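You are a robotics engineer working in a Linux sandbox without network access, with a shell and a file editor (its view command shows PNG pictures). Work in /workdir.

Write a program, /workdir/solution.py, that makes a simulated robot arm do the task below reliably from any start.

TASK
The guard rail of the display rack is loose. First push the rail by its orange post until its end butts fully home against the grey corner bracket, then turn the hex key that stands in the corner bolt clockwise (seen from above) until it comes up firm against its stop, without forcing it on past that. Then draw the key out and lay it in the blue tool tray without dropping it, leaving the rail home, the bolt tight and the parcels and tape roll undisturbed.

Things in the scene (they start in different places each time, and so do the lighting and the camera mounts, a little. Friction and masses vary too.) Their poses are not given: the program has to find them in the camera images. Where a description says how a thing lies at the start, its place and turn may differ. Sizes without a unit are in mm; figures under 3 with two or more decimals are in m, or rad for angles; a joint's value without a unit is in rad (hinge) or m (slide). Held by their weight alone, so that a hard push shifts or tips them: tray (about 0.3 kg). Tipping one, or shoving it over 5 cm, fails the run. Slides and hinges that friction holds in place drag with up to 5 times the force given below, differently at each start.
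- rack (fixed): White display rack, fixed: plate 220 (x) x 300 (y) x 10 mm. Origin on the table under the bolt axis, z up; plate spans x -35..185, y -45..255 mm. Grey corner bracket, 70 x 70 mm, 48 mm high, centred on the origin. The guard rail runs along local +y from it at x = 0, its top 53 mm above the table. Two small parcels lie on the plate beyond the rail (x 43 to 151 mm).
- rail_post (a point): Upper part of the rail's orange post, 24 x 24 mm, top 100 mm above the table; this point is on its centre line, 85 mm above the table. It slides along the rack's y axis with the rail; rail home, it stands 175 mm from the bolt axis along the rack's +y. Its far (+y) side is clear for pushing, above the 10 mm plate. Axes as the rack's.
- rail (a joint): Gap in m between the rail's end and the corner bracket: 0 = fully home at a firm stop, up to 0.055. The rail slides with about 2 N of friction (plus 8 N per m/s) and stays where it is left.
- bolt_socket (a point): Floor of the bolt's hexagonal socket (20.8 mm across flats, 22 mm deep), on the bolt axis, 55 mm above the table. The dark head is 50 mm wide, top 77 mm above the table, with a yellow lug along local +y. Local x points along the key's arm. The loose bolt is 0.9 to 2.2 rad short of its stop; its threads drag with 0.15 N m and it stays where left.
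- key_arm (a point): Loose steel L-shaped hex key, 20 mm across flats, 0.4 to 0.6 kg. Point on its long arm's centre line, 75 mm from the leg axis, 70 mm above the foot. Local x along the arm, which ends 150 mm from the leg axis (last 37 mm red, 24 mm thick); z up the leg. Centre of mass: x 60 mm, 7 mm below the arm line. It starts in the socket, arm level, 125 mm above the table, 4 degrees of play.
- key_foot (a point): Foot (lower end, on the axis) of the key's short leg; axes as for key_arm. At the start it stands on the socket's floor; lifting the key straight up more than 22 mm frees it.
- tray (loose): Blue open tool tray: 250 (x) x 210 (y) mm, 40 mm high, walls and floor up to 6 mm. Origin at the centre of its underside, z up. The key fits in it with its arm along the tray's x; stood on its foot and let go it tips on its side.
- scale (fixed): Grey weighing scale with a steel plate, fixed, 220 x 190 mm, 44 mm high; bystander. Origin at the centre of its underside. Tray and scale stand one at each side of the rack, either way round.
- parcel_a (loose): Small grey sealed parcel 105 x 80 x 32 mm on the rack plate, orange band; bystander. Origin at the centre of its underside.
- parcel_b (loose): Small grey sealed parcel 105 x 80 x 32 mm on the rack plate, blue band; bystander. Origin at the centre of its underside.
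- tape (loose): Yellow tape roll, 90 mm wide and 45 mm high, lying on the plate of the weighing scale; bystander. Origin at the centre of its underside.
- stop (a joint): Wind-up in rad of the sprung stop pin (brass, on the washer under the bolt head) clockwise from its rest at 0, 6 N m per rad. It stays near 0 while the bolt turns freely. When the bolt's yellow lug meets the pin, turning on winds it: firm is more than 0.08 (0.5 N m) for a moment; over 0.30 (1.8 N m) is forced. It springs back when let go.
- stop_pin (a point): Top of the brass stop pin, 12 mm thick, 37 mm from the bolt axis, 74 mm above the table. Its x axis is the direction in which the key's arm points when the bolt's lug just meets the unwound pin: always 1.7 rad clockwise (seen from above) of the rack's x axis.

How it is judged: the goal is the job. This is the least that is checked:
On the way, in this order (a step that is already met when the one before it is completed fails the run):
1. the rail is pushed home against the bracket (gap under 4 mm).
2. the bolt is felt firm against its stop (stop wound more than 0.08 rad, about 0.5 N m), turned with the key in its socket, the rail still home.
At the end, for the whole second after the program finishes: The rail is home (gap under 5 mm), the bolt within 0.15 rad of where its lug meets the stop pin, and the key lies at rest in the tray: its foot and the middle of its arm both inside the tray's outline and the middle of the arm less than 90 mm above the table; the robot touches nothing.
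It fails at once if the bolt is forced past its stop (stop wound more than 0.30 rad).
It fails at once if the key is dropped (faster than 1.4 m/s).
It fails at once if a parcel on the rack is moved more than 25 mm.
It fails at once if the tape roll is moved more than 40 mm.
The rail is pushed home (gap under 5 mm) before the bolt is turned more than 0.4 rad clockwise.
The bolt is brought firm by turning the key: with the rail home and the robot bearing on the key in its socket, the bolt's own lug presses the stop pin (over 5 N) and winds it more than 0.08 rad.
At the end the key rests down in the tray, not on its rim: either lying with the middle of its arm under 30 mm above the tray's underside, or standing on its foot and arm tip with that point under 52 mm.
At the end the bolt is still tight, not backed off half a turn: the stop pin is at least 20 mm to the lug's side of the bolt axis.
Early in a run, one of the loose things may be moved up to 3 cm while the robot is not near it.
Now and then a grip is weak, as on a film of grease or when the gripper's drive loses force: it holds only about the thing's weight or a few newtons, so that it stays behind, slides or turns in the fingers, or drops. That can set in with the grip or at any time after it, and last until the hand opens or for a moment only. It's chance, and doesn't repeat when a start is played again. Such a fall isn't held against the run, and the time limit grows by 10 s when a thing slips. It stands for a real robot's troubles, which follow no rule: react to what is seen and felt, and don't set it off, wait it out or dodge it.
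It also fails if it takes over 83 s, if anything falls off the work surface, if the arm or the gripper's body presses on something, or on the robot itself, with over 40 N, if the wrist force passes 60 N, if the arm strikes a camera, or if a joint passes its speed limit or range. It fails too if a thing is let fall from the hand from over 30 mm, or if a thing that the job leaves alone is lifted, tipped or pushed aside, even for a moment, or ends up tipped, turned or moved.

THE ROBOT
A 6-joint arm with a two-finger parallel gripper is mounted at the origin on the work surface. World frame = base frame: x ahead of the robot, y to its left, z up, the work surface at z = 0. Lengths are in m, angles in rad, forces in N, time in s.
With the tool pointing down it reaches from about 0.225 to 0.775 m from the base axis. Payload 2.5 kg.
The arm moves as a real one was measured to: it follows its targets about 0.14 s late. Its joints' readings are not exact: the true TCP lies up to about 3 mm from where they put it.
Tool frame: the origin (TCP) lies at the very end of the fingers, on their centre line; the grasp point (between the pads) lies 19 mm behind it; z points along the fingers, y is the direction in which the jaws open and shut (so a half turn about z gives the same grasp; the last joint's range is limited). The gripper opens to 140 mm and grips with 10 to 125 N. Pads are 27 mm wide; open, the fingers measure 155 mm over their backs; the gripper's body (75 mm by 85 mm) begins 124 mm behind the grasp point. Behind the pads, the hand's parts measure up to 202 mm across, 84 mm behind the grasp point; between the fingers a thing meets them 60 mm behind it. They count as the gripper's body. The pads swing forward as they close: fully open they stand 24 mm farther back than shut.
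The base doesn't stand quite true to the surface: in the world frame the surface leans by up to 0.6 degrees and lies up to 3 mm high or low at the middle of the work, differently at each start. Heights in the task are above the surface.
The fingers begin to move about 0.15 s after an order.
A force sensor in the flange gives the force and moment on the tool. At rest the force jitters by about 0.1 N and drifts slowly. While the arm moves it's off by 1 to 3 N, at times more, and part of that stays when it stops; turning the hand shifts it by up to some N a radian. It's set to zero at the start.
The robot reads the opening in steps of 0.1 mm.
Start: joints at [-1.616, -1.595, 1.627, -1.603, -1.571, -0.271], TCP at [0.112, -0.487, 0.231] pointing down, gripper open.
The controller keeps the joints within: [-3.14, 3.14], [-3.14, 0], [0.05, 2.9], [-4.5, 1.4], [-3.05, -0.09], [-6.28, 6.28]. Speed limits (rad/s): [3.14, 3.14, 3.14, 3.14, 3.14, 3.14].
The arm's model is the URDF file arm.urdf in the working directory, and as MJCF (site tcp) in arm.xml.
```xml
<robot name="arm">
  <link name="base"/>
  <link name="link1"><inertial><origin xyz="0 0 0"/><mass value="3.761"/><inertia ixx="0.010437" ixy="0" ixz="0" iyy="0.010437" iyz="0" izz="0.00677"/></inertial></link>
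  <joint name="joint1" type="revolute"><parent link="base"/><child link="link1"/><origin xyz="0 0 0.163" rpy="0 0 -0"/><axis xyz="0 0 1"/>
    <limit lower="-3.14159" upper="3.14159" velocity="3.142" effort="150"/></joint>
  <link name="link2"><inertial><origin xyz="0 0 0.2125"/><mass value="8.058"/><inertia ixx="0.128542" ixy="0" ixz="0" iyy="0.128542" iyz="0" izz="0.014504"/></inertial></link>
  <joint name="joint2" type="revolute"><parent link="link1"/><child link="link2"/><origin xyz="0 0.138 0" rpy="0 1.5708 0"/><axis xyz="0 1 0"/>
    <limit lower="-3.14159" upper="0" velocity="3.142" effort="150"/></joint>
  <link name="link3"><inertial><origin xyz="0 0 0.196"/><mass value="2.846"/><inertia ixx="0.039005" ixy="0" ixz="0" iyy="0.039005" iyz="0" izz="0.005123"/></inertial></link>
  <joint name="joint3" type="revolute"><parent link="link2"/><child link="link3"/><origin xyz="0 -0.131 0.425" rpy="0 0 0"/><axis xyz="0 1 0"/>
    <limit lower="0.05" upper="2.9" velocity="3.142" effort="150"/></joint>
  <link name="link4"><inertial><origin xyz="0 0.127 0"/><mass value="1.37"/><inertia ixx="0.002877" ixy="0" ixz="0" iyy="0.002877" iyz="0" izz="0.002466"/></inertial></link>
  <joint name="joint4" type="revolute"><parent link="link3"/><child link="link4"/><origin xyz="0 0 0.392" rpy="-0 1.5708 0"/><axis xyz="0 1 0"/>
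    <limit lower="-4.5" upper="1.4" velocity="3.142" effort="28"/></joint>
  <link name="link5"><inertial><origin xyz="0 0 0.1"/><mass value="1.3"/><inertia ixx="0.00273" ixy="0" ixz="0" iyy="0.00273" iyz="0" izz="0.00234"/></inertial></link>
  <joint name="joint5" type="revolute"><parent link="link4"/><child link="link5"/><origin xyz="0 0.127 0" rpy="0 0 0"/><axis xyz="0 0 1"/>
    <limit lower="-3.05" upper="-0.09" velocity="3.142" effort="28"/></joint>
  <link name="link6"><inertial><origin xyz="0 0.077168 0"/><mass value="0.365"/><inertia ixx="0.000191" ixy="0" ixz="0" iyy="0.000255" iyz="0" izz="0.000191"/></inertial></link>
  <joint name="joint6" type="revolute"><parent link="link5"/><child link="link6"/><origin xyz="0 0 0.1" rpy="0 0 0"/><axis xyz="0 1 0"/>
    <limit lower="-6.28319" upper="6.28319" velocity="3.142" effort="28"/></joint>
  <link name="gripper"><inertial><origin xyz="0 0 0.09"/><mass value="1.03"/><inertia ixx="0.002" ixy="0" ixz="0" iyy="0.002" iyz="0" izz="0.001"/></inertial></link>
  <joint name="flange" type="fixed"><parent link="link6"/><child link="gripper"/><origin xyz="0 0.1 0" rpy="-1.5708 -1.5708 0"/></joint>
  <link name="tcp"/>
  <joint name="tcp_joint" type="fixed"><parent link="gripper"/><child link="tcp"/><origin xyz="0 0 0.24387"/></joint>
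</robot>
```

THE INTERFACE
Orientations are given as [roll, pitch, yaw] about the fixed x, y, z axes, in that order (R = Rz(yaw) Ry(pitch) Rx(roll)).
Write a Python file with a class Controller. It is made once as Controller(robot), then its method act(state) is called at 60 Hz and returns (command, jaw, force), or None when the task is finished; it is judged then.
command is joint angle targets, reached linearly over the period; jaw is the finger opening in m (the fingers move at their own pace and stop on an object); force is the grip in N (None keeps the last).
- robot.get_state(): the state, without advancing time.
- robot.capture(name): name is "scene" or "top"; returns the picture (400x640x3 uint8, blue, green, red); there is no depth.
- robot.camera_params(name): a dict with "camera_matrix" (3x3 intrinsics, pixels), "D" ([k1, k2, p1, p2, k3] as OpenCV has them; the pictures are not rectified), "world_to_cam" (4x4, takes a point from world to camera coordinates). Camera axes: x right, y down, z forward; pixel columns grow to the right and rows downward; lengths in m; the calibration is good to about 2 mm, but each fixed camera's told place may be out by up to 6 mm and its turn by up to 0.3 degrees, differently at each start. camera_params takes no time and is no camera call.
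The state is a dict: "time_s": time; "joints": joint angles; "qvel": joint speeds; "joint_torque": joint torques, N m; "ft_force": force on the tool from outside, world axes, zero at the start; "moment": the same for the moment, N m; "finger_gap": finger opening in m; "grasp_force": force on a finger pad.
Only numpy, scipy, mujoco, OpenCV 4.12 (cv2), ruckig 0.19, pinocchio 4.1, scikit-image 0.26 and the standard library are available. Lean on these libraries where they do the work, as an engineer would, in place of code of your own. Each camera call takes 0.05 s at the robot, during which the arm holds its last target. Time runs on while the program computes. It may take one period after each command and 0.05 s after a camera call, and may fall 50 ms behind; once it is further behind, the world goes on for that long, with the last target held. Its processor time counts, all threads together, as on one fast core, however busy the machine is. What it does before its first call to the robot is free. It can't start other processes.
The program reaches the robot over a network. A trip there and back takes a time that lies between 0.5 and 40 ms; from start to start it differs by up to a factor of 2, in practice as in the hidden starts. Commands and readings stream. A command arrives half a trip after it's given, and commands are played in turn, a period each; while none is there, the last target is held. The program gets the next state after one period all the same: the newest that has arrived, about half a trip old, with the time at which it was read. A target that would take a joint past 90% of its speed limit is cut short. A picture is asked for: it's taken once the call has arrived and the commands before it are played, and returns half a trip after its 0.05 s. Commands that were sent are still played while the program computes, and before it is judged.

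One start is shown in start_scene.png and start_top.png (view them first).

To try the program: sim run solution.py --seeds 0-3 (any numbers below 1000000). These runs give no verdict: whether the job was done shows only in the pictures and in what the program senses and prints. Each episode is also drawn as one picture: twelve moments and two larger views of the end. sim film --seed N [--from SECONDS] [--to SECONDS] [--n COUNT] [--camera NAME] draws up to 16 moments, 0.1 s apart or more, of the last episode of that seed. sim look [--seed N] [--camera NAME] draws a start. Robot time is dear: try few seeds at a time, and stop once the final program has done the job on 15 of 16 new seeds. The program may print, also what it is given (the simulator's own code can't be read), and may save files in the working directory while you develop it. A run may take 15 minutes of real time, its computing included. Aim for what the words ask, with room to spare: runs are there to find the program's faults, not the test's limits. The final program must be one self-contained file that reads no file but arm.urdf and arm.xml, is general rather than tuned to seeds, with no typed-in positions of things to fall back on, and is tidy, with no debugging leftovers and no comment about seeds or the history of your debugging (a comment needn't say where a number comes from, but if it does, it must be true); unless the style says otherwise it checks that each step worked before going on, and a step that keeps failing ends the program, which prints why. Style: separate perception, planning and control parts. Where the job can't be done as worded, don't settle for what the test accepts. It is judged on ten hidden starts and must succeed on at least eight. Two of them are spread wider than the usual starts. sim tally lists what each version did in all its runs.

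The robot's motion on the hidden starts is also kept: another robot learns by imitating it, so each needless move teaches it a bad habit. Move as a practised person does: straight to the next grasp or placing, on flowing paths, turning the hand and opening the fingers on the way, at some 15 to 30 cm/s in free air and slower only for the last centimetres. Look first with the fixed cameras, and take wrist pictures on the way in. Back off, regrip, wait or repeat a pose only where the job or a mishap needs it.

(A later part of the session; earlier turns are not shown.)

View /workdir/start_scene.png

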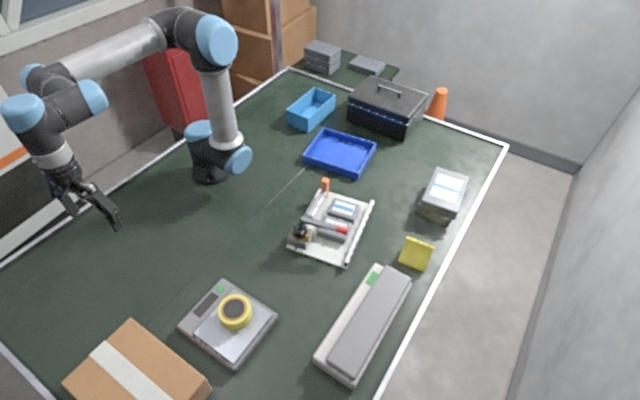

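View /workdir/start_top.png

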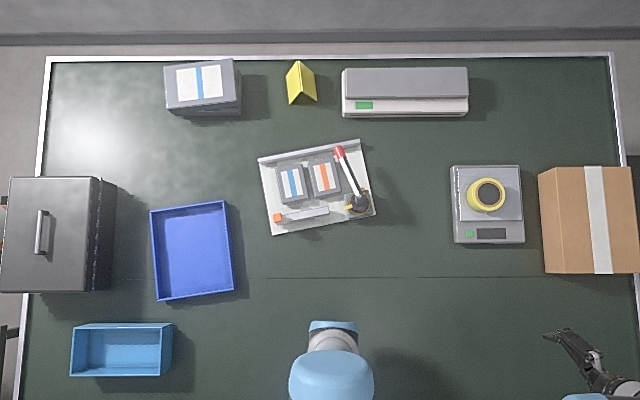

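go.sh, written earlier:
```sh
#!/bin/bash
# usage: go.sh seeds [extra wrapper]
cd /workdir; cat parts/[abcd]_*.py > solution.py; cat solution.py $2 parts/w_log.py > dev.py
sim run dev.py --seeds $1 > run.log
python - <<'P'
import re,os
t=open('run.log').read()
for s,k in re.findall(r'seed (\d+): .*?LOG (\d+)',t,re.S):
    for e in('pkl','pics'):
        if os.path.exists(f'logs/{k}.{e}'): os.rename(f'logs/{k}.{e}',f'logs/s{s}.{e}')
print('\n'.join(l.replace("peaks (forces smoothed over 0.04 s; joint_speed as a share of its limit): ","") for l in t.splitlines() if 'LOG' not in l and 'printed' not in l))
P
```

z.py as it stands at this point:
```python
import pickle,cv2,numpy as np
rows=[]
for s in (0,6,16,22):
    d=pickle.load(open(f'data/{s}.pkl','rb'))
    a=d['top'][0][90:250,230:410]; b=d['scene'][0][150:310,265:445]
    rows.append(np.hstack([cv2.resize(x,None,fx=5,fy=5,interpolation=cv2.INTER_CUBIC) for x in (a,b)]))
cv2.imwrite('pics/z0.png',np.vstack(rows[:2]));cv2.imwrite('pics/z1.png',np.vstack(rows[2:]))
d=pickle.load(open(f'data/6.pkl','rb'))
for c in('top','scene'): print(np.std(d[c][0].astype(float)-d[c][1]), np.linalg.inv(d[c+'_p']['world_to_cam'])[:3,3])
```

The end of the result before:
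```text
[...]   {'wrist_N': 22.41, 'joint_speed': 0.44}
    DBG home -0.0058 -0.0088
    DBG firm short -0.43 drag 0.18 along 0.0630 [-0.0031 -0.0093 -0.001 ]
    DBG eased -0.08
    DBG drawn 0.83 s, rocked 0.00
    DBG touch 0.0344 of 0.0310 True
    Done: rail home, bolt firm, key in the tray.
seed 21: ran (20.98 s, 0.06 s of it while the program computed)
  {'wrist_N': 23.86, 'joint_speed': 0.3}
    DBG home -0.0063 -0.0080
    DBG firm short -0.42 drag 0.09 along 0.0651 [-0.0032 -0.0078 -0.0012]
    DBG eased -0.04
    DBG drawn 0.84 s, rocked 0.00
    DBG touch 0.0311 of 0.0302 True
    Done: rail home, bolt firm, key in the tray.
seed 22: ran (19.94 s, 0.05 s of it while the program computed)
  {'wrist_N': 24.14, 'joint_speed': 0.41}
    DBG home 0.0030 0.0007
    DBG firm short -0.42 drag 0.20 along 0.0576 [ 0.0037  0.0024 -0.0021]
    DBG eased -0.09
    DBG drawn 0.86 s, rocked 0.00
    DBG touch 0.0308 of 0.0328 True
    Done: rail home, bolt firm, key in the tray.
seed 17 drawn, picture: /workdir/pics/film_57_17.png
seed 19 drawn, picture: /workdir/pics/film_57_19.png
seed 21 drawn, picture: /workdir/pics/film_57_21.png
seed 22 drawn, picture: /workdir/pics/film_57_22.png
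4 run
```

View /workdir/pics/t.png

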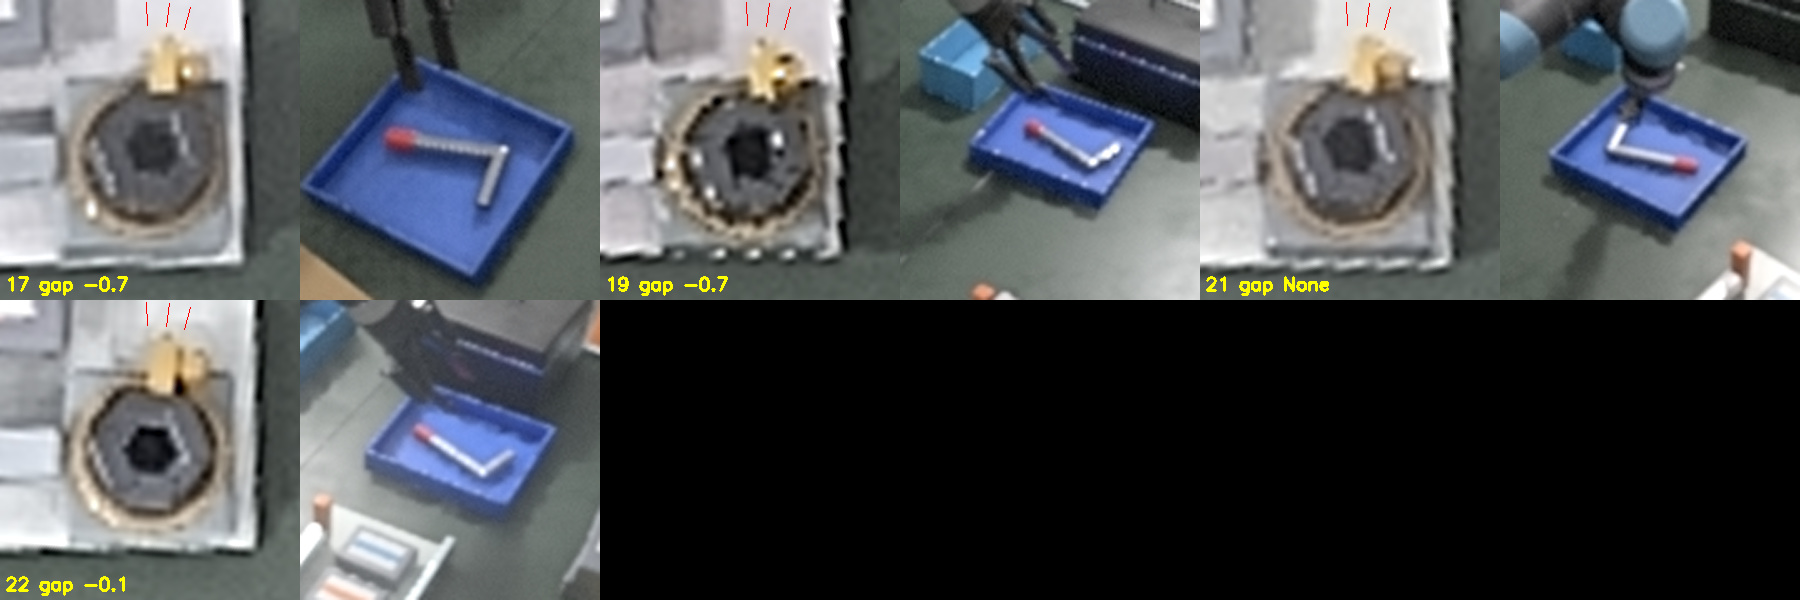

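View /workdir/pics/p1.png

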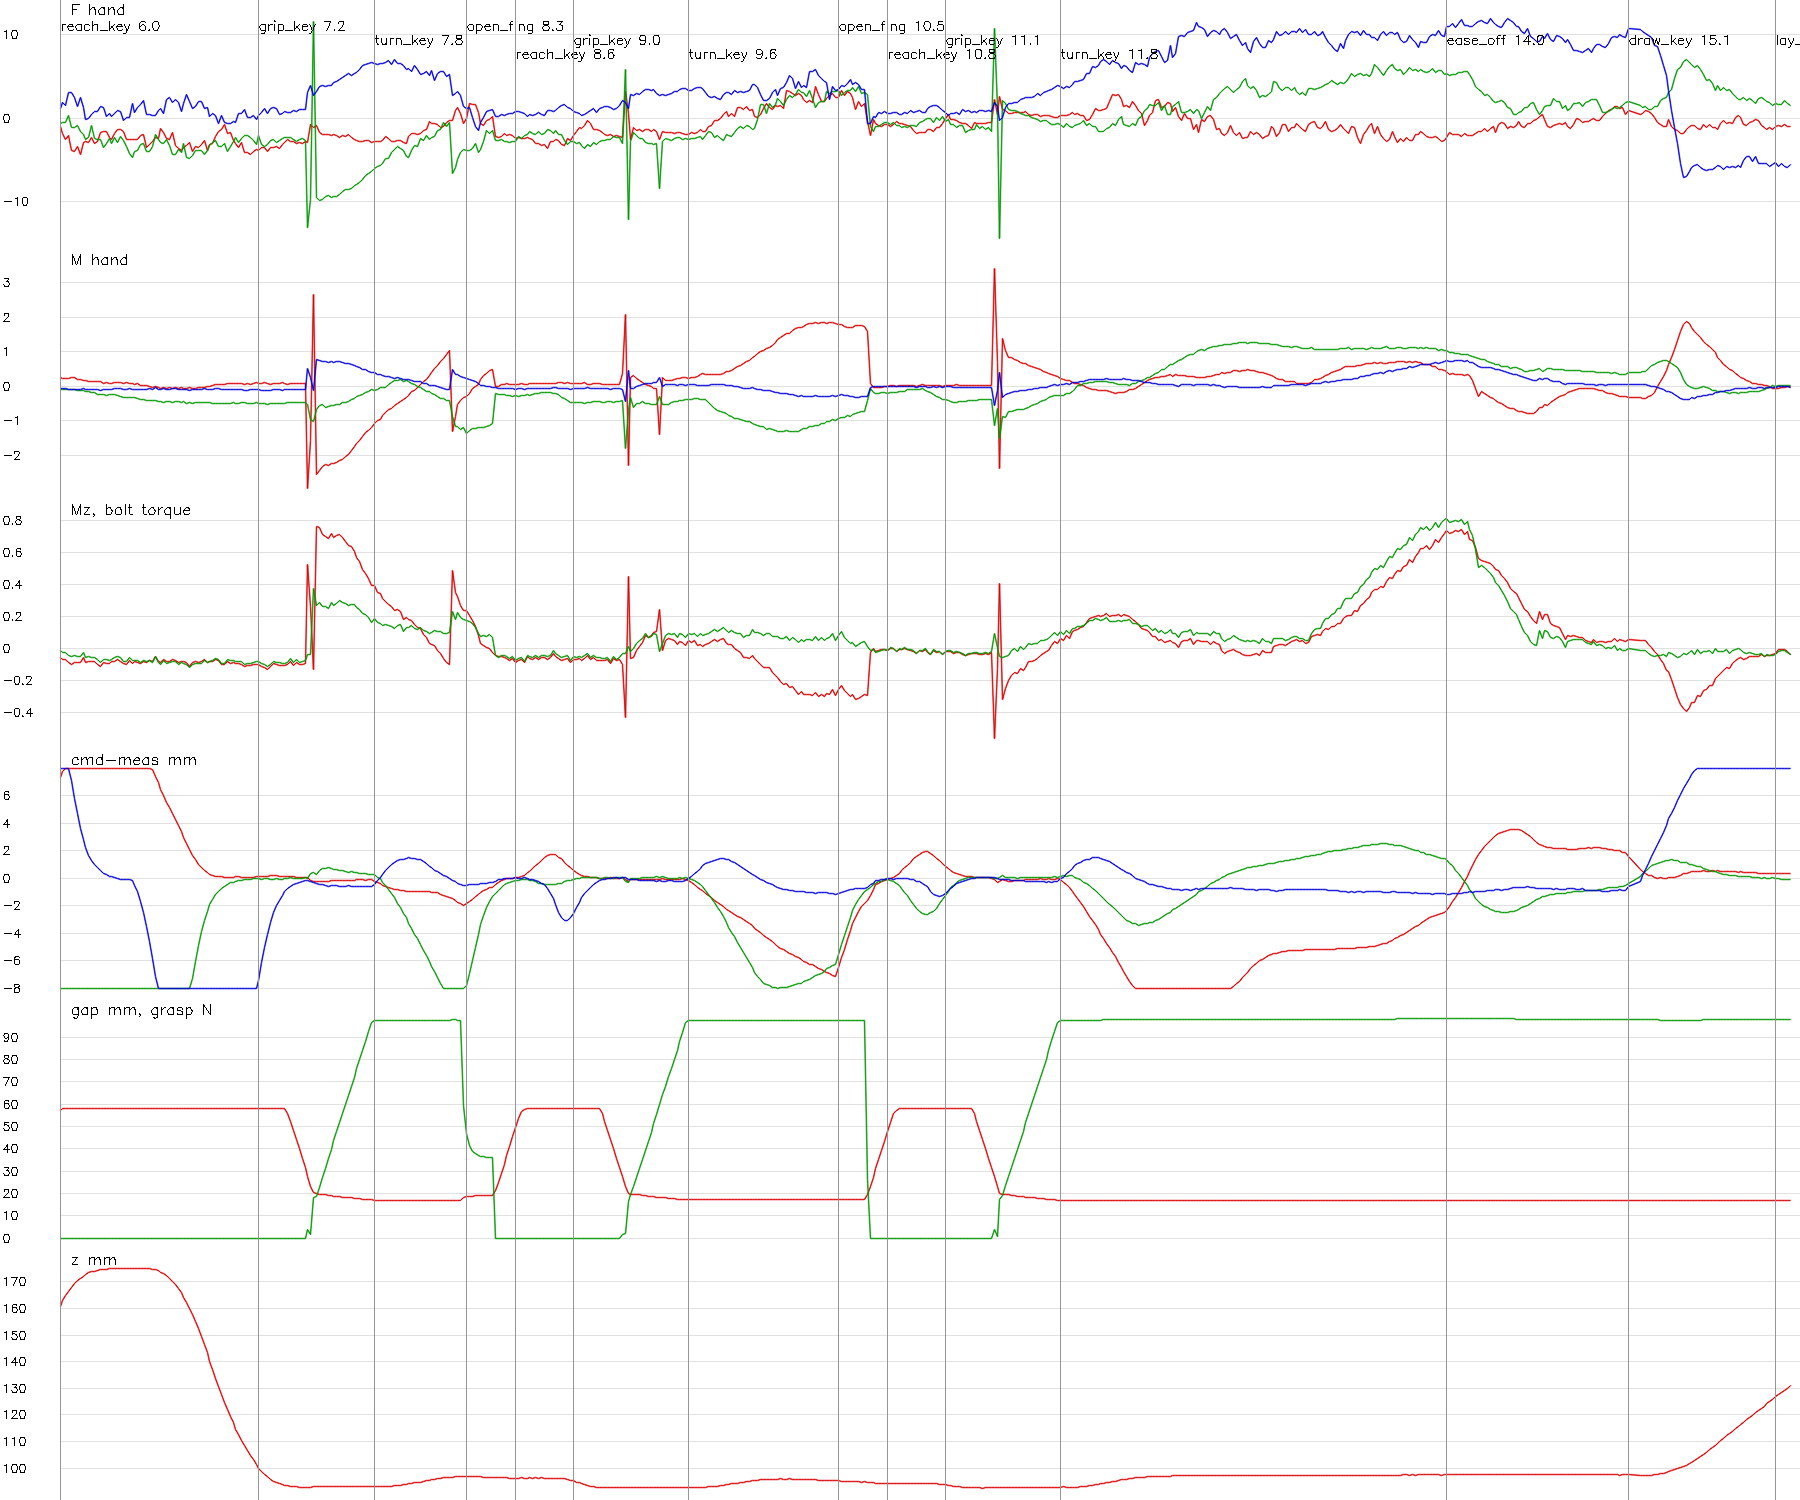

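```bash
cd /workdir; cat > stress.py <<'E'
import pickle
exec(open('solution.py').read())
class Rb:
    def __init__(s,d,f): s.d=d; s.f=f
    def capture(s,n): return s.f(s.d[n][1])
    def camera_params(s,n): return s.d[n+'_p']
g=lambda k,o=0:(lambda im:np.clip(im*np.array(k)+o+np.random.randn(*im.shape)*2,0,255).astype(np.uint8))
for name,f in dict(dark=g(.45),bright=g(1.3),warm=g([.87,1,1.1]),cold=g([1.12,1,.9]),haze=g(.75,55)).items():
    bad=[];err=[]
    for s in range(24):
        d=pickle.load(open(f'data/{s}.pkl','rb')); out=[]
        for ff in (lambda x:x,f):
            v=View(Rb(d,ff),'top'); r=find_rack(v); t=find_tray(v); gp=r and find_rail_gap(v,r); k=r and find_key_angle(v,r)
            if None in(r,t,gp,k): bad.append((s,[x is None for x in(r,t,gp,k)])); break
            out.append([r.x*1e3,r.y*1e3,r.yaw,gp*1e3,k,t.x*1e3,t.y*1e3])
        else: err.append(np.abs(np.subtract(*out)))
    print(name,bad,np.max(err,0).round(2))
rng=np.random.default_rng(0);arm=Arm();q0=np.array([-1.616,-1.595,1.627,-1.603,-1.571,-.271]);W=[]
for n in range(120):
    r=Frame(rng.uniform(.38,.66),rng.uniform(-.25,.1),rng.uniform(-.45,.45)); sd=rng.choice([-1,1]); t=Frame(rng.uniform(.28,.62),sd*rng.uniform(.28,.48),rng.uniform(-.5,.5))
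    k=r.yaw-1.7+rng.uniform(.9,2.2);c=r.world([0,0,0]);G=socket_grasp(c,k,.18,.06);h=push_pose(r,0)
    P=[plan_path([arm.pose(q0),push_pose(r,.08,.175),push_pose(r,.08),h],[.08,.03]),plan_path([h,lifted(h,.175),lifted(G,.175),G],[.06,.04]),
       [socket_grasp(c,a,.18,.06) for a in np.arange(k,r.yaw-1.7,-1/60)]]
    P.append(carry_path(P[-1][-1],leaning_laying(t,r.yaw-1.7,.06),.19,r,0)); q=q0;e=0;v=0;Q=[]
    for p in np.vstack(P):
        q2=arm.inverse(p,q);v=max(v,np.abs(q2-q).max()*60);q=q2;e=max(e,np.linalg.norm(arm.forward(q)[0]-p[:3]));Q.append(q)
    W.append([e,v,np.min(Q,0)[2],np.max(Q,0)[2]])
    if e>.001 or v>2.2: print('%.4f %.2f'%(e,v),np.round([r.x,r.y,r.yaw,t.x,t.y,t.yaw],2))
print(np.max(W,0),np.min(W,0))
E
python stress.py
cat > parts/x_drop.py <<'E'

_eo=Job.ease_off
def _e(s):
    yield from s.hand.wait(.05); View(s.robot,'top'); yield from _eo(s)
Job.ease_off=_e
_lay=Job.lay_key; _n=[0]
def _l(s,laying,height,speed):
    _n[0]+=1; h=s.hand
    at={571:1,573:75,600:None}[min((571,573,600),key=lambda q:abs(q-s.rack.x*1e3))] if 0 else WHEN[int(np.argmin([np.hypot(s.rack.x-x,s.rack.y-y) for x,y in WHERE]))]
    for i,_ in enumerate(_lay(s,laying,height,speed)):
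        if _n[0]==1 and i==at: h.jaw=.032
        if _n[0]==1 and i==at+14: h.jaw=0
        yield
Job.lay_key=_l
WHERE=[(.571,-.087),(.519,-.06),(.6,.024)]; WHEN=[1,85,100]
E
./go.sh 23,3,1 parts/x_drop.py
```

```text
dark [(3, [False, True, False, False]), (13, [False, True, False, False]), (19, [False, True, False, False])] [0.27 0.18 0.   0.73 0.   4.18 7.76]
bright [(2, [True, False, True, True]), (3, [True, False, True, True]), (6, [True, False, True, True]), (8, [True, False, True, True]), (12, [True, False, True, True]), (13, [True, False, True, True]), (14, [True, False, True, True]), (15, [True, False, True, True]), (16, [True, False, True, True]), (21, [True, False, True, True]), (22, [True, False, True, True])] [0.23 0.36 0.   9.51 0.07 6.87 8.19]
warm [(0, [False, False, True, True]), (4, [False, False, False, True]), (12, [False, False, False, True])] [34.26 93.45  1.58 44.21  0.68  5.3   4.5 ]
cold [(6, [False, True, False, False]), (13, [True, True, True, True]), (15, [True, False, True, True]), (21, [False, True, False, False])] [0.49 0.26 0.   2.01 0.   9.95 9.91]
haze [] [0.54 0.24 0.   1.5  0.   3.85 4.4 ]
[4.71166085e-11 1.81887373e+00 1.62720399e+00 2.59877993e+00] [1.04344125e-12 8.60787658e-01 5.67195251e-01 1.90310689e+00]
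seed 23: ran (17.68 s)
  {'wrist_N': 22.27, 'joint_speed': 0.29}
    DBG home 0.0068 0.0051
    DBG firm short -0.45 drag -0.16 along 0.0616 [ 0.0009  0.0029 -0.0016]
    DBG eased -0.14
    DBG drawn 0.92 s, rocked 0.00
    Key: it slipped from the fingers on the way
    DBG key KeyPose(red=array([ 0.57158752, -0.38385149,  0.02      ]), arm=array([-0.30581691, -0.95209034,  0.        ]), leg=array([-9.52090342e-01,  3.05816908e-01,  1.22464680e-16]))
    Done: rail home, bolt firm, key in the tray.
seed 3: ran (37.03 s, 0.06 s of it while the program computed)
  {'wrist_N': 23.16, 'joint_speed': 0.53}
    DBG home 0.0047 0.0020
    DBG firm short -0.42 drag 0.23 along 0.0618 [-0.0004  0.0021 -0.0014]
    DBG eased -0.08
    DBG drawn 0.86 s, rocked 0.00
    Key: it slipped from the fingers on the way
    DBG key KeyPose(red=array([0.37729814, 0.19740705, 0.008     ]), arm=array([-0.41625891, -0.90572742, -0.07991469]), leg=array([ 0.9086335, -0.4175945,  0.       ]))
    DBG touch 0.0124 of 0.0100 True
    Done: rail home, bolt firm, key in the tray.
seed 1: ran (19.97 s)
  {'wrist_N': 21.76, 'joint_speed': 0.35}
    DBG home -0.0078 -0.0118
    DBG firm short -0.44 drag 0.02 along 0.0569 [ 0.0044 -0.0113 -0.0022]
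    DBG eased -0.09
    DBG drawn 0.88 s, rocked 0.00
    Key: it slipped from the fingers on the way
    DBG key KeyPose(red=array([ 0.44881091, -0.4348729 ,  0.016     ]), arm=array([-0.99114394,  0.13279191,  0.        ]), leg=array([1.32791909e-01, 9.91143940e-01, 1.22464680e-16]))
    Done: rail home, bolt firm, key in the tray.
seed 1 drawn, picture: /workdir/pics/film_60_1.png
seed 3 drawn, picture: /workdir/pics/film_60_3.png
seed 23 drawn, picture: /workdir/pics/film_60_23.png
3 run
```

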